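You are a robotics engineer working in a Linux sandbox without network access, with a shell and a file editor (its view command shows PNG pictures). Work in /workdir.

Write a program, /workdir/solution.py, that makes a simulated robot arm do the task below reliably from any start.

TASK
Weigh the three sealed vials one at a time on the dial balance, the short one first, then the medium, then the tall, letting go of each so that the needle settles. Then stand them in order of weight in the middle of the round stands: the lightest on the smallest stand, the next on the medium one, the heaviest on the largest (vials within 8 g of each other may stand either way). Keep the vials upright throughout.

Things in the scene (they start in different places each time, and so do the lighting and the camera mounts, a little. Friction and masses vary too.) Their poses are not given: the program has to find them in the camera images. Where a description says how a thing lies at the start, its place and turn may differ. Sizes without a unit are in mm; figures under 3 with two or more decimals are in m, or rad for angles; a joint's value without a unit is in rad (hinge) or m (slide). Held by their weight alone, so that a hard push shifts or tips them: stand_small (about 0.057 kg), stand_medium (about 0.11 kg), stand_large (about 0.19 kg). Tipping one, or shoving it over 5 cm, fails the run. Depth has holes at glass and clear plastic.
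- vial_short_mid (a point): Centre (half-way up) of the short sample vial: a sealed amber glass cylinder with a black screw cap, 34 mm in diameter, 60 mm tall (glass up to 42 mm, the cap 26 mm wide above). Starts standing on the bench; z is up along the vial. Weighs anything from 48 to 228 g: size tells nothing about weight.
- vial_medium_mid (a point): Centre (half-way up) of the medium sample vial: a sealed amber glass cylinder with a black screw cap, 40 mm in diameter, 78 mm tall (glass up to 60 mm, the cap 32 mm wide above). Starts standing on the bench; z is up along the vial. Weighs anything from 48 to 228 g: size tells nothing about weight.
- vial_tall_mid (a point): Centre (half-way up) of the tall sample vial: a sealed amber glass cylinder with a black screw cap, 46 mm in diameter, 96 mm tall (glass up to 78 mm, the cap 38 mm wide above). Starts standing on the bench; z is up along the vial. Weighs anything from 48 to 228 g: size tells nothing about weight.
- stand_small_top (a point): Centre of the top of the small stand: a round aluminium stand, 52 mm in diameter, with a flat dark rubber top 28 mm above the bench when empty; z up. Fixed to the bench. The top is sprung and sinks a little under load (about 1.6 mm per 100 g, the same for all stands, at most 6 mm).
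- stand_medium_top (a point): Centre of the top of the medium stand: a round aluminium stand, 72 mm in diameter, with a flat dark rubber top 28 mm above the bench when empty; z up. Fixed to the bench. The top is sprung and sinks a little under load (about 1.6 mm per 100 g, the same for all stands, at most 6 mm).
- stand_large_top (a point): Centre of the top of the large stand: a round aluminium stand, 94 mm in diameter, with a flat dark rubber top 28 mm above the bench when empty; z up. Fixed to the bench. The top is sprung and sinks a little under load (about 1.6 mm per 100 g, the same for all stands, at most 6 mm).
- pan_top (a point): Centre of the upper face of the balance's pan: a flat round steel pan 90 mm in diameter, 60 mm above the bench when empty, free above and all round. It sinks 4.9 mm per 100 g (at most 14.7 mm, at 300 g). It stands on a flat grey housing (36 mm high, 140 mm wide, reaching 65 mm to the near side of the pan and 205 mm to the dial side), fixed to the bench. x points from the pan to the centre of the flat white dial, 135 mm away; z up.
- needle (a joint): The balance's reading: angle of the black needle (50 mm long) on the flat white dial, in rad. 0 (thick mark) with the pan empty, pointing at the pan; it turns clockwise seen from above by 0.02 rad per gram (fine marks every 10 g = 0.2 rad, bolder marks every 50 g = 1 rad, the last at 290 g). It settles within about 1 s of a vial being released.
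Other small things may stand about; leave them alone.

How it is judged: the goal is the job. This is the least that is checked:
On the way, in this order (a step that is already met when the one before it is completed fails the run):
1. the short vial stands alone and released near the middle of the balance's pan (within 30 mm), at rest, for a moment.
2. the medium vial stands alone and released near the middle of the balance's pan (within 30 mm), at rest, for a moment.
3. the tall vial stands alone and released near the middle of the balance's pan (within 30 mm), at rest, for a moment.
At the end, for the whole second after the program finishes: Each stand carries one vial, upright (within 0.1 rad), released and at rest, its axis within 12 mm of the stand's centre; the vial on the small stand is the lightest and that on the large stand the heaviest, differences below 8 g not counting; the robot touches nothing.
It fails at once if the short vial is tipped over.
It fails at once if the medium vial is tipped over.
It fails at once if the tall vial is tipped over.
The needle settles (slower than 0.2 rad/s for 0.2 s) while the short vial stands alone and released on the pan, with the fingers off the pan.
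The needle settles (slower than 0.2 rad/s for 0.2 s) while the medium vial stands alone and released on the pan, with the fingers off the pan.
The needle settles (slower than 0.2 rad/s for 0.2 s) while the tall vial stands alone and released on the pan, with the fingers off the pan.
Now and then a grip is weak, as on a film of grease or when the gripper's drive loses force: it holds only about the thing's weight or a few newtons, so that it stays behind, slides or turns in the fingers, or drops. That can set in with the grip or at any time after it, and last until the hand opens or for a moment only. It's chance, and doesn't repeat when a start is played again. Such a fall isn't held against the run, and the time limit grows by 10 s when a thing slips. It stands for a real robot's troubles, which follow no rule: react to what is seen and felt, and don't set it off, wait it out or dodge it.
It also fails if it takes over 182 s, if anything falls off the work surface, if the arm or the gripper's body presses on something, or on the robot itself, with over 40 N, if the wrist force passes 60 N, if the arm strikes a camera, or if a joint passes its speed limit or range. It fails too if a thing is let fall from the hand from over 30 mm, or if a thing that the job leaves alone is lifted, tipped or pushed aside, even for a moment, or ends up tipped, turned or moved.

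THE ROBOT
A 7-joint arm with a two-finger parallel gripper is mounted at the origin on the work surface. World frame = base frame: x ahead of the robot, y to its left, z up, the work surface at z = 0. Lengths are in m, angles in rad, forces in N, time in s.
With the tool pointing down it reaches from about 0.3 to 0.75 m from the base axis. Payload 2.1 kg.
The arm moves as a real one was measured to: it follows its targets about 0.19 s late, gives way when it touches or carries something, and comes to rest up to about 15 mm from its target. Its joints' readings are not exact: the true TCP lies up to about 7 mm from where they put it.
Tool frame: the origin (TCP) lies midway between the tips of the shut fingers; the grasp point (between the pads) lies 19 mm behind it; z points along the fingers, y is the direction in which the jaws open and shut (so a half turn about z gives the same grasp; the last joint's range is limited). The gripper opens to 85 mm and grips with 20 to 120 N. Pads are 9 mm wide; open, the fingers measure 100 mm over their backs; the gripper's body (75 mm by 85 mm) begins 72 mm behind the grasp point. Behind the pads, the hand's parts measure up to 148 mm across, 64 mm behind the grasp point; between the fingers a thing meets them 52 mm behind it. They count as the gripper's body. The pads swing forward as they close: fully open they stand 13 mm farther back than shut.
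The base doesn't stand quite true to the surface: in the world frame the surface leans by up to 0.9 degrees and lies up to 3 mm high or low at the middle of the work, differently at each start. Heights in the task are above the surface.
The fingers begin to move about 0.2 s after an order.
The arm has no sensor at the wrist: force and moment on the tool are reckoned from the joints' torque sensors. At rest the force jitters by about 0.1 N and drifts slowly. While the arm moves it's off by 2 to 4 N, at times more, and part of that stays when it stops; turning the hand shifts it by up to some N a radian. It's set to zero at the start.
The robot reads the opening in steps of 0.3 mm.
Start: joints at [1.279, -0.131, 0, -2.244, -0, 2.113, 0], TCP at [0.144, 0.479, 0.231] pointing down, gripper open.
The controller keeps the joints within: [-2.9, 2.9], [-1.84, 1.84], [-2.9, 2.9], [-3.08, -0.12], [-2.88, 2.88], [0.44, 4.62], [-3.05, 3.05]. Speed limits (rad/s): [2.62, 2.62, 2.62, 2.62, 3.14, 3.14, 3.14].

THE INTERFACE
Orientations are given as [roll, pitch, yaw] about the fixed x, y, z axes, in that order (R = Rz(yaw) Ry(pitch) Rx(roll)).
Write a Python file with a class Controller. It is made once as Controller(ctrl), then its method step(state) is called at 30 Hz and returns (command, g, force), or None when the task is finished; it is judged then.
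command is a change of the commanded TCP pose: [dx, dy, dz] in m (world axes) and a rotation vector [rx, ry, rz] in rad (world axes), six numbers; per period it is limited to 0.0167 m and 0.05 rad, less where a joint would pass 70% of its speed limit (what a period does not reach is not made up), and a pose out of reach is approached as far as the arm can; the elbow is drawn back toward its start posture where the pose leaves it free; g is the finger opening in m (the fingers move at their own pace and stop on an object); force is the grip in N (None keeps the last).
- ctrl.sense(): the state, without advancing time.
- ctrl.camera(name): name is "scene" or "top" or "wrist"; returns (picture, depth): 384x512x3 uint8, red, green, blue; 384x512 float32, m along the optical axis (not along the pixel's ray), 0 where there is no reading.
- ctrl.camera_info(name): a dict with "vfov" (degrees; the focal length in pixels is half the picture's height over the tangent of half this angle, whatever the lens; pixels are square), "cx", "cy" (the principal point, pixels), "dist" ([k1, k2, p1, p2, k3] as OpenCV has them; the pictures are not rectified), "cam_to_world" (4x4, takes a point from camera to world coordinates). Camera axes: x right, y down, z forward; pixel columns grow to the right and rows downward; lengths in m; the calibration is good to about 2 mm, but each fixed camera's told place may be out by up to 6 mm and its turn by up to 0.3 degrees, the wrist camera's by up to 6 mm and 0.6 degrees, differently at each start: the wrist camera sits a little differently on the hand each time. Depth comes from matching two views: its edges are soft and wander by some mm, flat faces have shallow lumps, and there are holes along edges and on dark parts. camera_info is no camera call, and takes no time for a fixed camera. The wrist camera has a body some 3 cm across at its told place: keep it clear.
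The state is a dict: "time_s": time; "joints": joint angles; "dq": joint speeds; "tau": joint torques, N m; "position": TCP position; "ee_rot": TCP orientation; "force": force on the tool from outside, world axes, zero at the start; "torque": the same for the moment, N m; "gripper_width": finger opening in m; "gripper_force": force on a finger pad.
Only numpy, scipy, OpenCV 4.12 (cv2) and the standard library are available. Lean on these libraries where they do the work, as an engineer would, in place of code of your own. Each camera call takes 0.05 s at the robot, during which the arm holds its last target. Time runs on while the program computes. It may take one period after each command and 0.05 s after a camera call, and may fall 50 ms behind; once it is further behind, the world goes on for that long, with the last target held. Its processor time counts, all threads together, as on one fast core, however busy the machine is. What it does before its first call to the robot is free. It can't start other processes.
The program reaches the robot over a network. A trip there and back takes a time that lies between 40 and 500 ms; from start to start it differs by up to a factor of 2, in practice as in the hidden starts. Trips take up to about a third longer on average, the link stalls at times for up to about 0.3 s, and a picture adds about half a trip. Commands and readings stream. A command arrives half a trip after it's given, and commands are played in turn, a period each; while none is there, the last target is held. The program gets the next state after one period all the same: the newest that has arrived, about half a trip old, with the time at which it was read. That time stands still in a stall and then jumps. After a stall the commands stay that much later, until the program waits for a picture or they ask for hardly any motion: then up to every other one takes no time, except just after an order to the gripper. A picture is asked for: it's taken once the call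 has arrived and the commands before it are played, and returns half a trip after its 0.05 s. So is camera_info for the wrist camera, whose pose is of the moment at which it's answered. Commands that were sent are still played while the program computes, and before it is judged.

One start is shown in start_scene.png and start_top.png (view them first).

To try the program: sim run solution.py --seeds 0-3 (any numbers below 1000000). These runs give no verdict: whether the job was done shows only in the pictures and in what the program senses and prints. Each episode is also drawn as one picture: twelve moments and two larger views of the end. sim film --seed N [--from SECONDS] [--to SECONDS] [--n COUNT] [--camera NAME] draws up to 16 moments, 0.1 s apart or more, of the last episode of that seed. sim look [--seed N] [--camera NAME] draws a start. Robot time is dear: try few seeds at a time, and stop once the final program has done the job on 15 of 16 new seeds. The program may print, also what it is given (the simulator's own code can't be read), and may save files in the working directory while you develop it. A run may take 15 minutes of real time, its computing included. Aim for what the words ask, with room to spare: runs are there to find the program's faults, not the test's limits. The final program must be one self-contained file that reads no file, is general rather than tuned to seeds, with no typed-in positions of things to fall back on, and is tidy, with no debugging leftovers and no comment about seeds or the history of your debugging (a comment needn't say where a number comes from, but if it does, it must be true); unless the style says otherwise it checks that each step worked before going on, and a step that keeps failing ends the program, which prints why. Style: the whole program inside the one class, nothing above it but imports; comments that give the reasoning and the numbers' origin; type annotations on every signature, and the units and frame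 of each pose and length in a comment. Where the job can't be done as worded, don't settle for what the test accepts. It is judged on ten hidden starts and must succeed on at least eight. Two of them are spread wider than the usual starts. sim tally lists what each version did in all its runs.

View /workdir/start_scene.png

View /workdir/start_top.png

```bash
cd /workdir; ls -la; sim --help; sim run --help; sim look --help; sim film --help; nproc; python3 -c "import cv2,scipy,numpy;print(cv2.__version__,scipy.__version__,numpy.__version__)"
```

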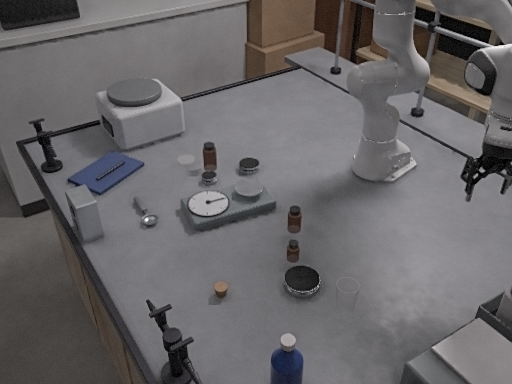

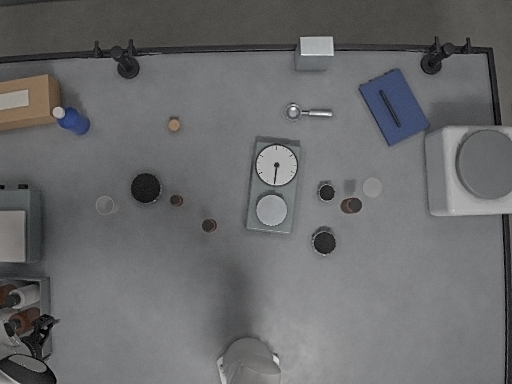

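```text
total 520
drwxr-xr-x  3 agent agent   4096 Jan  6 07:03 .
drwxr-xr-x 23 root  root    4096 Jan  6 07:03 ..
drwxr-xr-x  2 agent agent   4096 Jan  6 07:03 pics
-rw-r--r--  1 agent agent 259358 Jan  1  1970 start_scene.png
-rw-r--r--  1 agent agent 255450 Jan  1  1970 start_top.png
usage: sim [-h] {run,look,film,tally} ...

positional arguments:
  {run,look,film,tally}

options:
  -h, --help            show this help message and exit
usage: sim run [-h] [--seeds SEEDS] [--film] program

positional arguments:
  program

options:
  -h, --help     show this help message and exit
  --seeds SEEDS
  --film
usage: sim look [-h] [--seed SEED] [--camera CAMERA]

options:
  -h, --help       show this help message and exit
  --seed SEED
  --camera CAMERA
usage: sim film [-h] [--seed SEED] [--from START] [--to STOP] [--n N]
                [--camera CAMERA]

options:
  -h, --help       show this help message and exit
  --seed SEED
  --from START
  --to STOP
  --n N
  --camera CAMERA
4
4.12.0 1.16.1 2.3.5
```

```bash
cd /workdir; for s in 1 2 3 4 5 6; do sim look --seed $s --camera top; done; sim look --seed 1 --camera wrist; ls pics
cat > probe.py <<'E'
import numpy as np, pickle, time
class Controller:
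    def __init__(s, ctrl):
        s.c=ctrl
        d={'state':ctrl.sense()}
        for n in ['top','scene','wrist']:
            d[n]=ctrl.camera(n); d[n+'_info']=ctrl.camera_info(n)
            print(n,d[n+'_info'], ctrl.sense()['time_s'])
        print(d['state'])
        pickle.dump(d,open('/workdir/data/p_%d.pkl'%int(time.time()*1000),'wb'))
    def step(s,state): return None
E
mkdir -p data; sim run probe.py --seeds 0; ls data
```

```text
picture: /workdir/pics/look_1.png
picture: /workdir/pics/look_2.png
picture: /workdir/pics/look_3.png
picture: /workdir/pics/look_4.png
picture: /workdir/pics/look_5.png
picture: /workdir/pics/look_6.png
picture: /workdir/pics/look_7.png
look_1.png
look_2.png
look_3.png
look_4.png
look_5.png
look_6.png
look_7.png
seed 0: ran (2.03 s)
  peaks (forces smoothed over 0.04 s; joint_speed as a share of its limit): {'wrist_N': 0.04, 'joint_speed': 0.0}
  printed:
    top {'vfov': 50.857124053330374, 'cx': 250.39187651962794, 'cy': 185.55823281516578, 'dist': array([-0.12182378,  0.        ,  0.        ,  0.        ,  0.        ]), 'cam_to_world': array([[-0.00735115, -0.99657264,  0.082395  ,  0.41902359],
           [-0.99995363,  0.00783859,  0.0055939 , -0.0250629 ],
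           [-0.00622059, -0.08235006, -0.99658405,  1.2191644 ],
           [ 0.        ,  0.        ,  0.        ,  1.        ]])} 0.1583
    scene {'vfov': 40.391915781702934, 'cx': 249.23953796882157, 'cy': 189.97666812767105, 'dist': array([0.07973686, 0.        , 0.        , 0.        , 0.        ]), 'cam_to_world': array([[-0.85526206,  0.31478708, -0.41162593,  1.14275305],
           [ 0.51803124,  0.53939177, -0.6638525 ,  1.0432587 ],
           [ 0.01305545, -0.78100295, -0.62439086,  1.05505354],
           [ 0.        ,  0.        ,  0.        ,  1.        ]])} 0.3667
    wrist {'vfov': 69.18024996652754, 'cx': 256.32981134341895, 'cy': 185.5892023706204, 'dist': array([-0.03186487,  0.        ,  0.        ,  0.        ,  0.        ]), 'cam_to_world': array([[-9.57466177e-01,  2.76001338e-01,  8.41533165e-02,
             1.33804827e-01],
           [ 2.88544292e-01,  9.16689799e-01,  2.76445301e-01,
             3.94121834e-01],
           [-8.43213613e-04,  2.88968985e-01, -9.57338088e-01,
             4.00585979e-01],
           [ 0.00000000e+00,  0.00000000e+00,  0.00000000e+00,
             1.00000000e+00]])} 0.6833
    {'time_s': 0.0, 'joints': array([ 1.27899845e+00, -1.32085638e-01,  3.12173966e-06, -2.24582168e+00,
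           -2.72666249e-07,  2.11265873e+00,  3.24991733e-06]), 'dq': array([-2.41122774e-03, -1.03529221e-03, -2.05463434e-03, -3.96981666e-05,
            1.02024918e-03,  3.81952698e-03,  4.42050899e-04]), 'tau': array([ -0.11501549, -26.61549679,  -0.19166737,  23.31568353,
             0.6822998 ,   2.44485388,   0.0601298 ]), 'position': array([0.14361853, 0.47814087, 0.2308326 ]), 'ee_rot': array([3.14159201e+00, 1.07730536e-03, 1.27899843e+00]), 'force': array([0., 0., 0.]), 'torque': array([-0.00427346, -0.00276423, -0.00642796]), 'gripper_force': 0.0, 'gripper_width': 0.085425}
1 run
p_1799219066409.pkl
```

```bash
cd /workdir; python3 -c "
import cv2,numpy as np
im=[cv2.imread('pics/look_%d.png'%i) for i in range(1,8)]
print([i.shape for i in im])
cv2.imwrite('m.png',np.vstack([np.hstack(im[0:3]),np.hstack(im[3:6])]))
import pickle,glob
d=pickle.load(open(glob.glob('data/p_*')[0],'rb'))
rows=[]
for n in ['top','scene','wrist']:
    p,z=d[n]; zz=z[z>0]; lo,hi=np.percentile(zz,[5,90]);
    c=cv2.applyColorMap(np.clip((z-lo)/(hi-lo)*255,0,255).astype('u1'),cv2.COLORMAP_JET); c[z==0]=0
    rows.append(np.vstack([p[...,::-1],c]))
cv2.imwrite('d.png',np.hstack(rows))
"; ls pics
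```

View /workdir/m.png

View /workdir/d.png

```text
[(384, 512, 3), (384, 512, 3), (384, 512, 3), (384, 512, 3), (384, 512, 3), (384, 512, 3), (384, 512, 3)]
look_1.png
look_2.png
look_3.png
look_4.png
look_5.png
look_6.png
look_7.png
```

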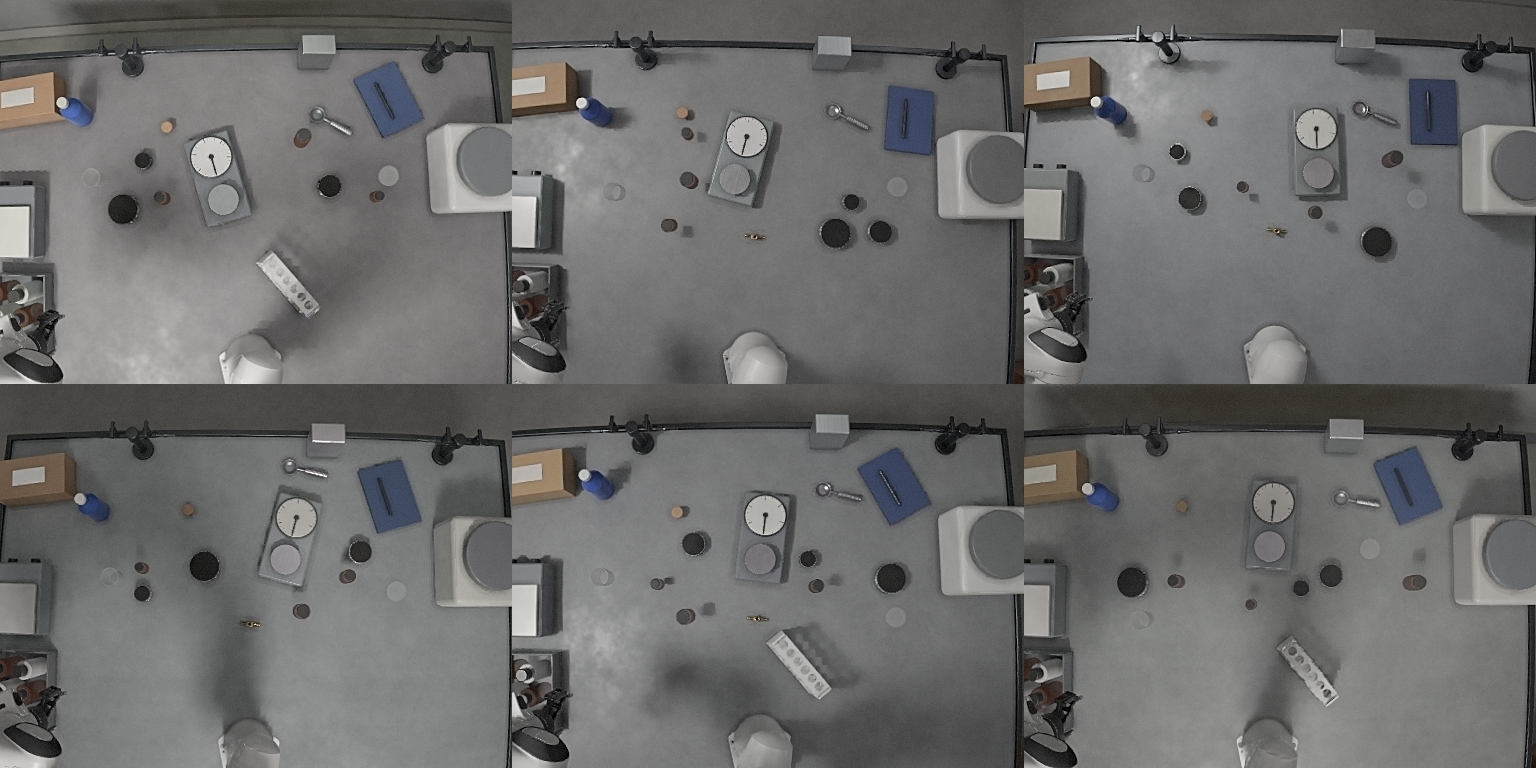

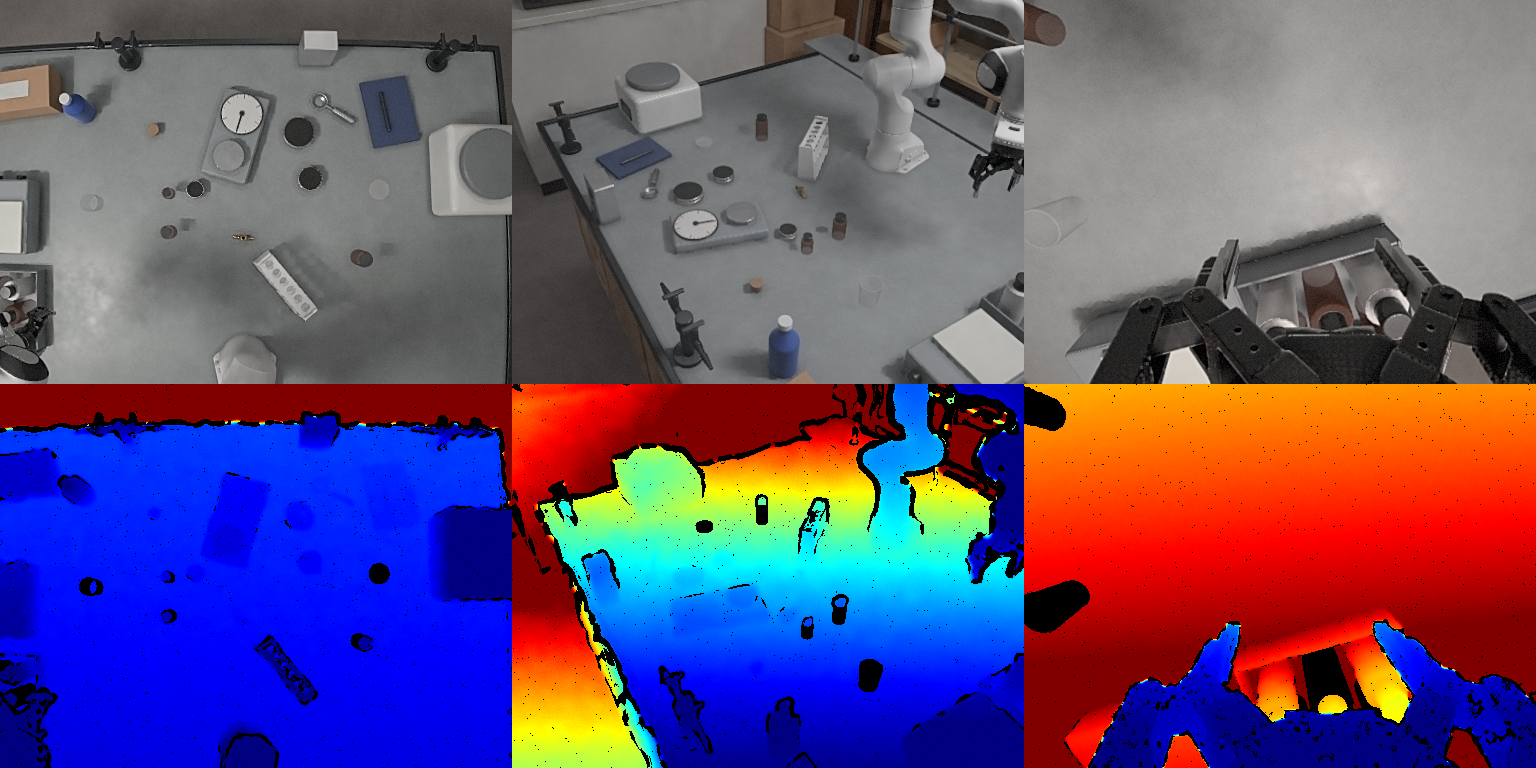

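```bash
cd /workdir; sed -i '/print/d' probe.py; sed -i "s/d\[n+'_info'\]=ctrl.camera_info(n)/d[n+'_info']=ctrl.camera_info(n)/" probe.py; time sim run probe.py --seeds 1-11 | grep ran; 
cat > hm.py <<'E'
import pickle,glob,cv2,numpy as np
def cloud(z,I):
    f=192/np.tan(np.radians(I['vfov']/2));K=np.array([[f,0,I['cx']],[0,f,I['cy']],[0,0,1]])
    u,v=np.meshgrid(np.arange(512.),np.arange(384.))
    r=cv2.undistortPoints(np.dstack([u,v]).reshape(-1,1,2),K,I['dist']).reshape(384,512,2)
    r=np.dstack([r,np.ones((384,512))]);T=I['cam_to_world']
    return (r*z[...,None])@T[:3,:3].T+T[:3,3]
if __name__=='__main__':
  out=[]
  for fn in sorted(glob.glob('data/p_*')):
    d=pickle.load(open(fn,'rb'));p,z=d['top'];P=cloud(z,d['top_info'])
    m=(z>0)&(abs(P[...,2])<.02)&(P[...,0]>.2)&(P[...,0]<.8)&(abs(P[...,1])<.45)
    for i in range(3):
        c=np.linalg.lstsq(np.c_[P[m][:,:2],np.ones(m.sum())],P[m][:,2],rcond=None)[0];h=P[...,2]-P[...,:2]@c[:2]-c[2];m&=abs(h)<.006
    print(c,h[m].std(),h[100:300,100:420][z[100:300,100:420]>0].max(), (np.linalg.inv(d['wrist_info']['cam_to_world'])@np.r_[d['state']['position'],1]).round(4))
    col=cv2.applyColorMap(np.clip((h+.01)/.13*255,0,255).astype('u1'),cv2.COLORMAP_TURBO);col[z==0]=0
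    out.append(cv2.resize(np.hstack([p[70:300,70:440,::-1],col[70:300,70:440]]),None,fx=1.3,fy=1.3,interpolation=cv2.INTER_NEAREST))
  cv2.imwrite('m.png',np.vstack([np.hstack(out[i:i+2]) for i in range(0,12,2)]))
E
python3 hm.py
```

View /workdir/m.png

```text
seed 1: ran (1.79 s)
seed 2: ran (2.04 s)
seed 3: ran (2.06 s)
seed 4: ran (2.04 s)
seed 5: ran (1.9 s)
seed 6: ran (1.93 s)
seed 7: ran (1.84 s)
seed 8: ran (2.04 s)
seed 9: ran (1.83 s)
seed 10: ran (1.78 s)
seed 11: ran (2.03 s)
[ 0.00153145  0.00853288 -0.00417796] 0.002572279427513238 0.12744981495232718 [0.015  0.0307 0.1866 1.    ]
[-0.01482718  0.00429006  0.00454557] 0.002624009621571984 0.12621459114014383 [0.015  0.0307 0.1866 1.    ]
[0.00567779 0.01062422 0.00115219] 0.0026526360050639812 0.1030901297666189 [0.015  0.0307 0.1866 1.    ]
[ 0.01558938  0.00013578 -0.00412032] 0.0026630850971203373 0.09848744293766876 [0.015  0.0307 0.1866 1.    ]
[-0.00975334 -0.00285174  0.00982411] 0.002638918268105231 0.1016955907118412 [0.015  0.0307 0.1866 1.    ]
[-0.01045998 -0.00234773  0.01397941] 0.002659541441629813 0.12397225991294915 [0.015  0.0307 0.1866 1.    ]
[ 0.00121766  0.0126846  -0.00364469] 0.002574185323290265 0.12358764272852786 [0.015  0.0307 0.1866 1.    ]
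[ 0.01077983  0.01089661 -0.01147843] 0.002578542010732089 0.10061547047910573 [0.015  0.0307 0.1866 1.    ]
[-0.0041743  -0.00168339  0.00462565] 0.002619655870647764 0.12264762957316748 [0.015  0.0307 0.1866 1.    ]
[-0.00862631 -0.00612348  0.00110993] 0.0026652640997448847 0.12407392834998694 [0.015  0.0307 0.1866 1.    ]
[-0.01064625  0.00918965  0.00942489] 0.0026292802356585633 0.09836434686895522 [0.015  0.0307 0.1866 1.    ]
[ 0.00277395 -0.00619931 -0.00257998] 0.0026335484434659487 0.12323784561633101 [0.015  0.0307 0.1866 1.    ]

real	0m21.342s
user	0m0.049s
sys	0m0.021s
```

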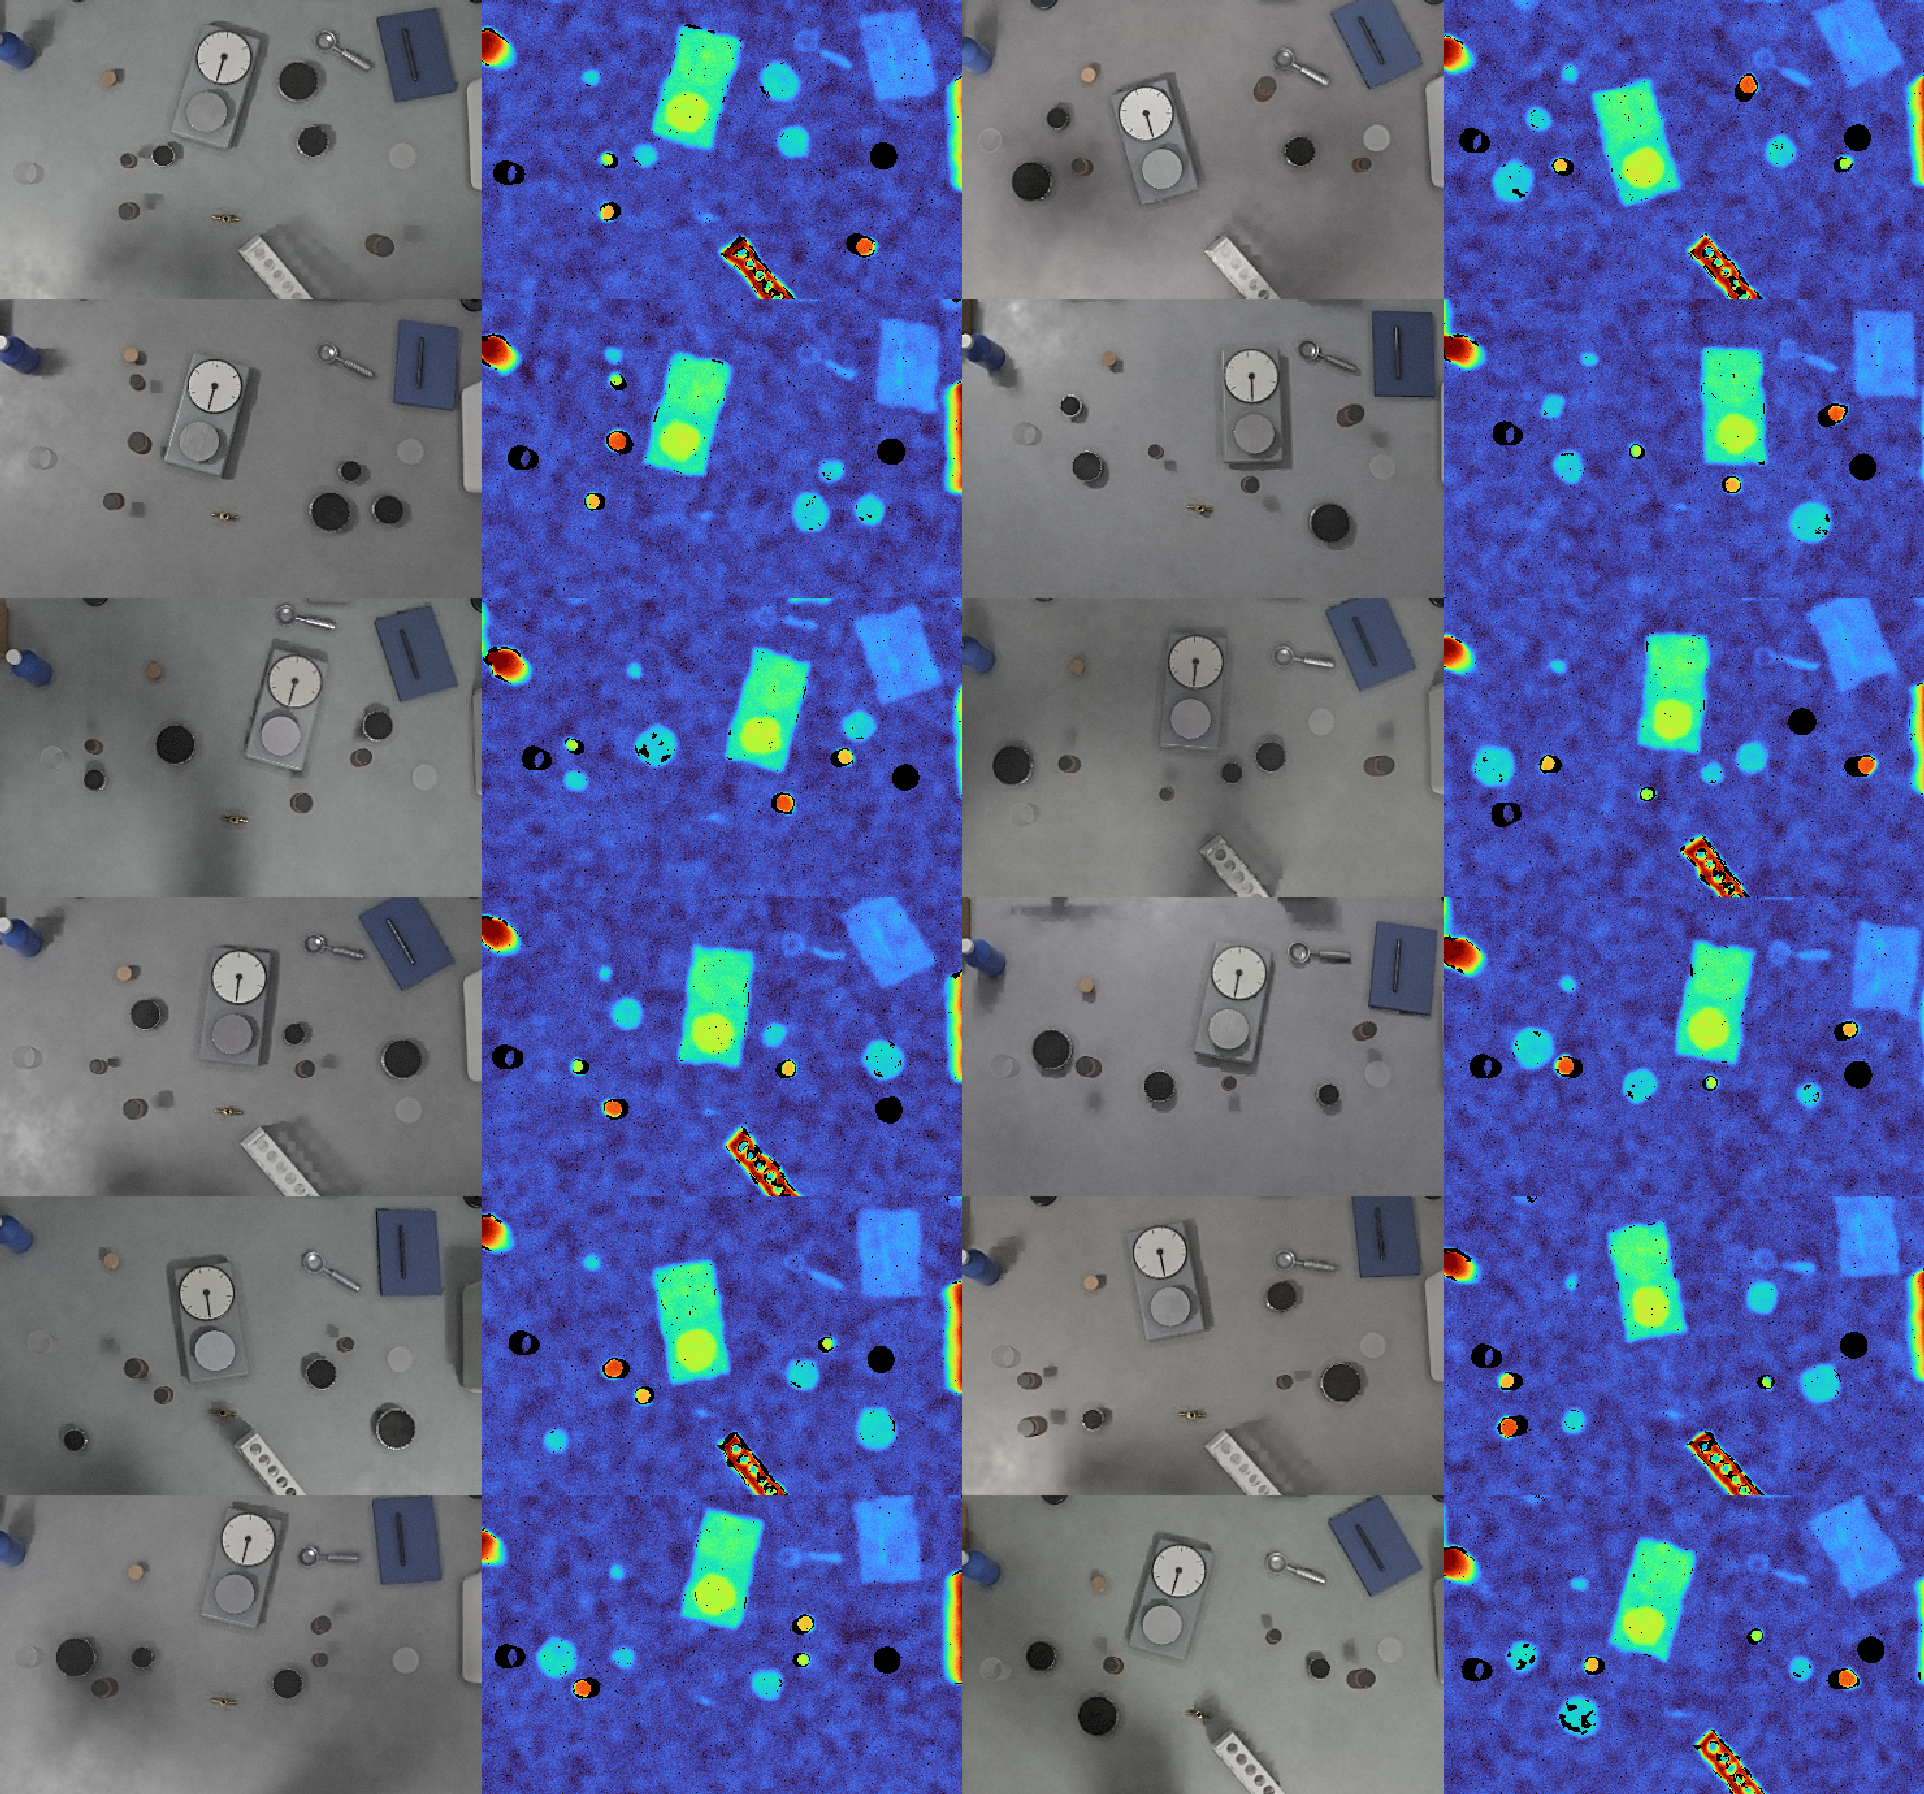

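```bash
cd /workdir; cat > base.py <<'E'
import cv2, numpy as np
from scipy.spatial.transform import Rotation as Rot
class Base:
    def view(s,pic,z,I,T):
        f=192/np.tan(np.radians(I['vfov']/2));K=np.array([[f,0,I['cx']],[0,f,I['cy']],[0,0,1]])
        u,v=np.meshgrid(np.arange(512.),np.arange(384.))
        r=cv2.undistortPoints(np.dstack([u,v]).reshape(-1,1,2),K,I['dist']).reshape(384,512,2)
        r=np.dstack([r,np.ones((384,512))])
        P=(r*z[...,None])@T[:3,:3].T+T[:3,3]; P[z==0]=np.nan
        return dict(pic=pic,P=P,K=K,dist=I['dist'],T=T)
    def plane(s,V):
        P=V['P'][::3,::3].reshape(-1,3);P=P[(abs(P[:,2])<.03)&(P[:,0]>.2)&(P[:,0]<.8)&(abs(P[:,1])<.45)]
        A=np.c_[P[:,:2],np.ones(len(P))];m=np.ones(len(P),bool)
        for t in(.012,.006,.005,.005):
            c=np.linalg.lstsq(A[m],P[m,2],rcond=None)[0];m=abs(P[:,2]-A@c)<t
        return c
    def ortho(s,V,c,h,xs,ys):
        X,Y=np.meshgrid(xs,ys,indexing='ij');W=np.dstack([X,Y,c[0]*X+c[1]*Y+c[2]+h])
        C=(W-V['T'][:3,3])@V['T'][:3,:3];n=C[...,:2]/C[...,2:];n=n*(1+V['dist'][0]*(n**2).sum(-1,keepdims=True))
        uv=(n*V['K'][0,0]+V['K'][:2,2]).astype('f4')
        H=(V['P'][...,2]-V['P'][...,:2]@c[:2]-c[2]).astype('f4')
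        return cv2.remap(V['pic'],uv,None,cv2.INTER_LINEAR).astype('f4'),cv2.remap(H,uv,None,cv2.INTER_NEAREST)
    def ring(s,im,r0,r1,res):
        n=int(r1/res)+1;d=np.hypot(*np.mgrid[-n:n+1,-n:n+1])*res;k=((d>=r0)&(d<=r1)).astype('f4')
        return cv2.filter2D(im.astype('f4'),-1,k/k.sum())
    def survey(s,V,verbose=False):
        c=s.plane(V);res=.002;xs=np.arange(.15,.9,res);ys=np.arange(-.6,.6,res);out={}
        def peak(n,sc):
            i,j=np.unravel_index(sc.argmax(),sc.shape);out[n]=np.array([xs[i],ys[j]]);b=sc[i,j]
            t=sc.copy();t[max(i-20,0):i+20,max(j-20,0):j+20]=-9
            if verbose:print('%s %.2f/%.2f'%(n,b,t.max()),end='  ')
        for n,r,h in(('short',.013,.06),('medium',.016,.078),('tall',.019,.096)):
            im,H=s.ortho(V,c,h,xs,ys);lev=np.exp(-((H-h)/.009)**2);lev[np.isnan(lev)]=0
            amber=(im[...,0]>1.15*im[...,1])&np.isnan(H)
            sc=s.ring(lev,0,r-.002,res)-2*s.ring(H>h-.015,r+.008,r+.02,res)
            peak(n,sc*np.clip(s.ring(amber,r-.002,r+.012,res)/.05,.5,1))
        im,H=s.ortho(V,c,.028,xs,ys);g=im.mean(2);bg=cv2.medianBlur(g.astype('u1'),101)
        top=(g<.62*bg)&~(abs(H-.028)>.014)&(im[...,0]<1.2*im[...,1]+3)&(im[...,2]<1.2*im[...,1]+3)
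        for n,r in(('S',.026),('M',.036),('L',.047)):
            peak(n,s.ring(top,0,r-.004,res)*np.clip(s.ring(abs(H-.028)<.01,0,r-.004,res)/.3,0,1)-s.ring(top&(H>.015),r+.001,r+.009,res))
        im,H=s.ortho(V,c,.06,xs,ys);lev=abs(H-.06)<.011
        peak('pan',s.ring(lev,0,.043,res)-s.ring(H>.05,.05,.062,res))
        im,H=s.ortho(V,c,.04,xs,ys);g=im.mean(2)
        X,Y=np.meshgrid(xs,ys,indexing='ij');d=np.hypot(X-out['pan'][0],Y-out['pan'][1])
        peak('dial',(s.ring(g,0.04,.056,res)-s.ring(g,.06,.068,res))/50*s.ring(abs(H-.04)<.01,0,.055,res)*(abs(d-.135)<.012))
        if verbose: print(np.linalg.norm(out['dial']-out['pan']).round(3))
        return c,out
if __name__=='__main__':
    import pickle,glob,time
    b=Base();o=[]
    for fn in sorted(glob.glob('data/p_*')):
        d=pickle.load(open(fn,'rb'));t=time.process_time();V=b.view(*d['top'],d['top_info'],d['top_info']['cam_to_world']);c,out=b.survey(V,True);print(round(time.process_time()-t,2),{k:tuple(v.round(2).tolist()) for k,v in out.items()})
E
python3 base.py
cat > exp1.py <<'E'
import sys,pickle; sys.path.insert(0,'/workdir')
exec(open('/workdir/base.py').read().split("if __name__")[0])
class Controller(Base):
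    def __init__(s,c):
        s.c=c;s.st=c.sense();s.p=s.st['position'].copy();s.R=Rot.from_euler('xyz',s.st['ee_rot']);s.g=.085;s.f=60;s.log=[];s.pics=[];s.gen=s.run();s.tag=''
    def step(s,st):
        s.st=st;s.log.append(dict(st,cmd=s.p.copy(),cR=s.R.as_euler('xyz'),tag=s.tag))
        try:return next(s.gen),s.g,s.f
        except StopIteration:
            pickle.dump((s.log,s.pics,s.res),open('/workdir/data/e1.pkl','wb'));return None
    def move(s,p,yaw,T,w=1.0):
        p0=s.p.copy();R0=s.R;rv=(Rot.from_euler('xyz',[np.pi,0,yaw])*R0.inv()).as_rotvec();n=int(T*30)
        for i in range(1,n+1):
            u=i/n;u=u**3*(10-15*u+6*u*u);q=p0+(p-p0)*u;R=Rot.from_rotvec(rv*u)*R0
            d=np.r_[q-s.p,(R*s.R.inv()).as_rotvec()];s.p=q;s.R=R;yield d
        for i in range(int(w*30)):yield np.zeros(6)
        print(s.tag,round(s.st['time_s'],2),'err',((s.st['position']-s.p)*1e3).round(1),(Rot.from_euler('xyz',s.st['ee_rot'])*s.R.inv()).as_rotvec().round(4),'F',s.st['force'].round(1),s.st['gripper_width'],s.st['gripper_force'])
    def snap(s):
        a=s.c.camera('wrist');I=s.c.camera_info('wrist');s.pics.append((s.tag,a,I,s.c.sense()))
    def run(s):
        I=s.c.camera_info('top');c,o=s.survey(s.view(*s.c.camera('top'),I,I['cam_to_world']));s.res=(c,o);print(o)
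        s.tag='start';s.snap()
        v=o['medium'];s.tag='v0';yield from s.move(np.r_[v,.18],1.3,2);s.snap()
        s.tag='v1';yield from s.move(np.r_[v,.12],1.3,1);s.snap()
        s.tag='v2';yield from s.move(np.r_[v,.12],-1.3,3.5);s.snap()
        for k in range(3):
            s.tag='small';yield from s.move(s.p+[.002,0,0],-1.3,.2,.7)
        for k in range(3):
            s.tag='small';yield from s.move(s.p+[0,.002,0],-1.3,.2,.7)
        for k in range(3):
            s.tag='small';yield from s.move(s.p+[0,0,.002],-1.3,.2,.7)
        s.tag='pan';yield from s.move(np.r_[o['pan'],.16],-1.57,1.5);s.snap()
        s.g=.04
        s.tag='S';yield from s.move(np.r_[o['S'],.14],0,2.2);s.snap()
        s.g=0
        s.tag='L';yield from s.move(np.r_[o['L'],.14],0,1.5);s.snap()
E
sim run exp1.py --seeds 0
```

```text
short 0.40/0.15  medium 0.40/0.22  tall 0.83/0.12  S 0.98/0.54  M 1.00/0.59  L 0.98/0.61  pan 0.98/0.25  dial 1.77/0.18  0.137
0.53 {'short': (0.5, 0.22), 'medium': (0.38, 0.22), 'tall': (0.3, -0.33), 'S': (0.51, 0.15), 'M': (0.54, -0.2), 'L': (0.68, -0.17), 'pan': (0.6, 0.05), 'dial': (0.73, 0.01)}
short 0.77/0.22  medium 0.69/0.25  tall 0.79/0.07  S 0.94/0.55  M 1.00/0.64  L 0.99/0.60  pan 0.98/0.28  dial 1.96/0.19  0.134
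0.49 {'short': (0.48, -0.38), 'medium': (0.48, 0.26), 'tall': (0.65, -0.16), 'S': (0.6, 0.32), 'M': (0.51, -0.24), 'L': (0.45, 0.39), 'pan': (0.48, 0.08), 'dial': (0.6, 0.11)}
short 0.74/0.20  medium 0.78/0.10  tall 0.86/0.11  S 1.00/0.56  M 1.00/0.61  L 0.94/0.61  pan 0.94/0.18  dial 1.79/0.18  0.134
0.49 {'short': (0.67, 0.21), 'medium': (0.4, 0.25), 'tall': (0.53, 0.2), 'S': (0.48, -0.29), 'M': (0.38, -0.38), 'L': (0.38, -0.24), 'pan': (0.54, 0.07), 'dial': (0.67, 0.03)}
short 0.36/0.09  medium 0.40/0.18  tall 0.70/0.02  S 0.95/0.57  M 0.94/0.54  L 1.00/0.61  pan 0.95/0.20  dial 1.70/0.14  0.134
0.49 {'short': (0.49, 0.1), 'medium': (0.42, -0.11), 'tall': (0.58, -0.34), 'S': (0.59, 0.31), 'M': (0.45, 0.26), 'L': (0.33, -0.3), 'pan': (0.53, -0.12), 'dial': (0.67, -0.11)}
short 0.73/0.11  medium 0.37/0.08  tall 0.40/0.06  S 0.98/0.59  M 0.99/0.69  L 0.99/0.60  pan 0.95/0.27  dial 1.48/0.14  0.135
0.49 {'short': (0.52, 0.33), 'medium': (0.5, -0.28), 'tall': (0.4, -0.15), 'S': (0.44, 0.33), 'M': (0.58, -0.33), 'L': (0.53, 0.14), 'pan': (0.55, -0.1), 'dial': (0.68, -0.13)}
short 0.28/0.10  medium 0.39/0.06  tall 0.41/0.08  S 0.98/0.54  M 0.99/0.55  L 0.99/0.58  pan 0.98/0.19  dial 1.29/0.12  0.134
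0.52 {'short': (0.42, 0.05), 'medium': (0.48, 0.27), 'tall': (0.48, -0.43), 'S': (0.46, -0.1), 'M': (0.5, -0.19), 'L': (0.48, 0.41), 'pan': (0.58, -0.01), 'dial': (0.72, -0.01)}
short 0.39/0.09  medium 0.36/0.12  tall 0.33/0.10  S 0.98/0.52  M 0.99/0.60  L 0.99/0.62  pan 0.99/0.28  dial 1.94/0.17  0.134
0.53 {'short': (0.47, 0.3), 'medium': (0.45, -0.17), 'tall': (0.37, 0.21), 'S': (0.54, -0.15), 'M': (0.59, 0.19), 'L': (0.47, -0.41), 'pan': (0.54, -0.01), 'dial': (0.67, -0.03)}
short 0.34/0.17  medium 0.84/0.13  tall 0.58/0.16  S 0.99/0.55  M 0.97/0.58  L 0.99/0.64  pan 0.99/0.30  dial 1.59/0.13  0.134
0.54 {'short': (0.43, -0.07), 'medium': (0.56, -0.37), 'tall': (0.46, 0.25), 'S': (0.41, -0.3), 'M': (0.42, 0.09), 'L': (0.5, 0.35), 'pan': (0.56, -0.06), 'dial': (0.69, -0.08)}
short 0.39/0.29  medium 0.39/0.15  tall 0.87/0.10  S 1.00/0.59  M 0.99/0.56  L 0.93/0.60  pan 0.99/0.20  dial 1.62/0.14  0.132
0.53 {'short': (0.52, -0.27), 'medium': (0.4, 0.13), 'tall': (0.46, 0.2), 'S': (0.29, 0.34), 'M': (0.46, -0.23), 'L': (0.33, -0.4), 'pan': (0.5, 0.02), 'dial': (0.63, 0.04)}
short 0.49/0.20  medium 0.84/0.14  tall 0.89/0.07  S 0.97/0.52  M 0.99/0.55  L 0.97/0.64  pan 0.97/0.25  dial 1.74/0.16  0.135
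0.48 {'short': (0.44, -0.21), 'medium': (0.45, 0.38), 'tall': (0.35, 0.37), 'S': (0.36, 0.24), 'M': (0.64, -0.21), 'L': (0.43, -0.34), 'pan': (0.62, 0.05), 'dial': (0.75, 0.07)}
short 0.43/0.11  medium 0.81/0.19  tall 0.70/0.05  S 0.99/0.56  M 0.99/0.54  L 0.99/0.58  pan 0.98/0.25  dial 1.82/0.18  0.135
0.46 {'short': (0.46, -0.22), 'medium': (0.55, -0.22), 'tall': (0.39, 0.27), 'S': (0.46, 0.19), 'M': (0.41, -0.14), 'L': (0.46, 0.35), 'pan': (0.61, -0.01), 'dial': (0.74, -0.04)}
short 0.29/0.17  medium 0.81/0.09  tall 0.78/0.08  S 1.00/0.70  M 0.99/0.76  L 0.99/0.65  pan 0.97/0.21  dial 1.80/0.17  0.137
0.45 {'short': (0.53, -0.17), 'medium': (0.47, 0.2), 'tall': (0.43, -0.37), 'S': (0.46, -0.28), 'M': (0.49, 0.37), 'L': (0.35, 0.24), 'pan': (0.56, 0.08), 'dial': (0.69, 0.05)}
seed 0: ran (30.22 s, 0.47 s of it while the program computed)
  peaks (forces smoothed over 0.04 s; joint_speed as a share of its limit): {'wrist_N': 2.87, 'joint_speed': 0.44}
  printed:
    {'short': array([0.498, 0.222]), 'medium': array([0.382, 0.218]), 'tall': array([ 0.304, -0.334]), 'S': array([0.51 , 0.148]), 'M': array([ 0.54 , -0.196]), 'L': array([ 0.68 , -0.166]), 'pan': array([0.604, 0.048]), 'dial': array([0.734, 0.006])}
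    v0 3.94 err [-4.3 -4.   1.4] [-0.0131  0.0069 -0.0077] F [-0.6  0.9 -1. ] 0.08509 0.0
    v1 6.26 err [-2.5 -3.3  0.5] [-0.017   0.0087 -0.0072] F [-0.7 -0.1 -0.1] 0.08509 0.0
    v2 11.08 err [-1.9 -4.   1. ] [-0.0168  0.0083  0.0144] F [  0.5 -11.5   0.5] 0.08509 0.0
    small 12.31 err [-3.1 -5.5  0.9] [-0.0159  0.009   0.0098] F [  0.6 -11.    0. ] 0.08509 0.0
    small 13.21 err [-5.1 -6.1  0.4] [-0.0149  0.0109  0.0079] F [  1.1 -10.9   0.2] 0.08509 0.0
    small 14.11 err [-6.9 -6.7 -0. ] [-0.0144  0.0123  0.006 ] F [  1.  -10.9   0.2] 0.08509 0.0
    small 15.01 err [-6.8 -6.8 -0. ] [-0.0137  0.0123  0.0093] F [  0.8 -11.6  -0.2] 0.08509 0.0
    small 15.91 err [-6.7 -6.8 -0. ] [-0.0133  0.0123  0.0105] F [  0.8 -11.9  -0.6] 0.08509 0.0
    small 16.81 err [-6.7 -6.7 -0.1] [-0.0129  0.0122  0.0105] F [  0.6 -11.8  -0.7] 0.08509 0.0
    small 17.71 err [-5.6 -6.  -1.1] [-0.0114  0.0102  0.0105] F [  0.3 -12.2  -1.2] 0.08509 0.0
    small 18.61 err [-4.5 -5.3 -2.2] [-0.01    0.0083  0.0105] F [  0.3 -12.2  -1.3] 0.08509 0.0
    small 19.51 err [-3.5 -4.6 -3.2] [-0.0086  0.0064  0.0104] F [  0.6 -12.1  -1.5] 0.08509 0.0
    pan 22.01 err [-2.8 -1.5 -3.1] [-0.0115 -0.0092 -0.0034] F [ -1.4 -10.4  -0. ] 0.08509 0.0
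    S 25.52 err [-0.2  2.2 -3.8] [ 0.0026  0.0233 -0.0163] F [ 3.7 -4.7 -0.3] 0.039865000000000005 0.0
    L 28.34 err [-2.3  0.4 -1.8] [-0.0156 -0.009  -0.0046] F [ 2.9 -5.2 -0.4] 0.0 0.0
seed 0 drawn, picture: /workdir/pics/film_13_0.png
1 run
```

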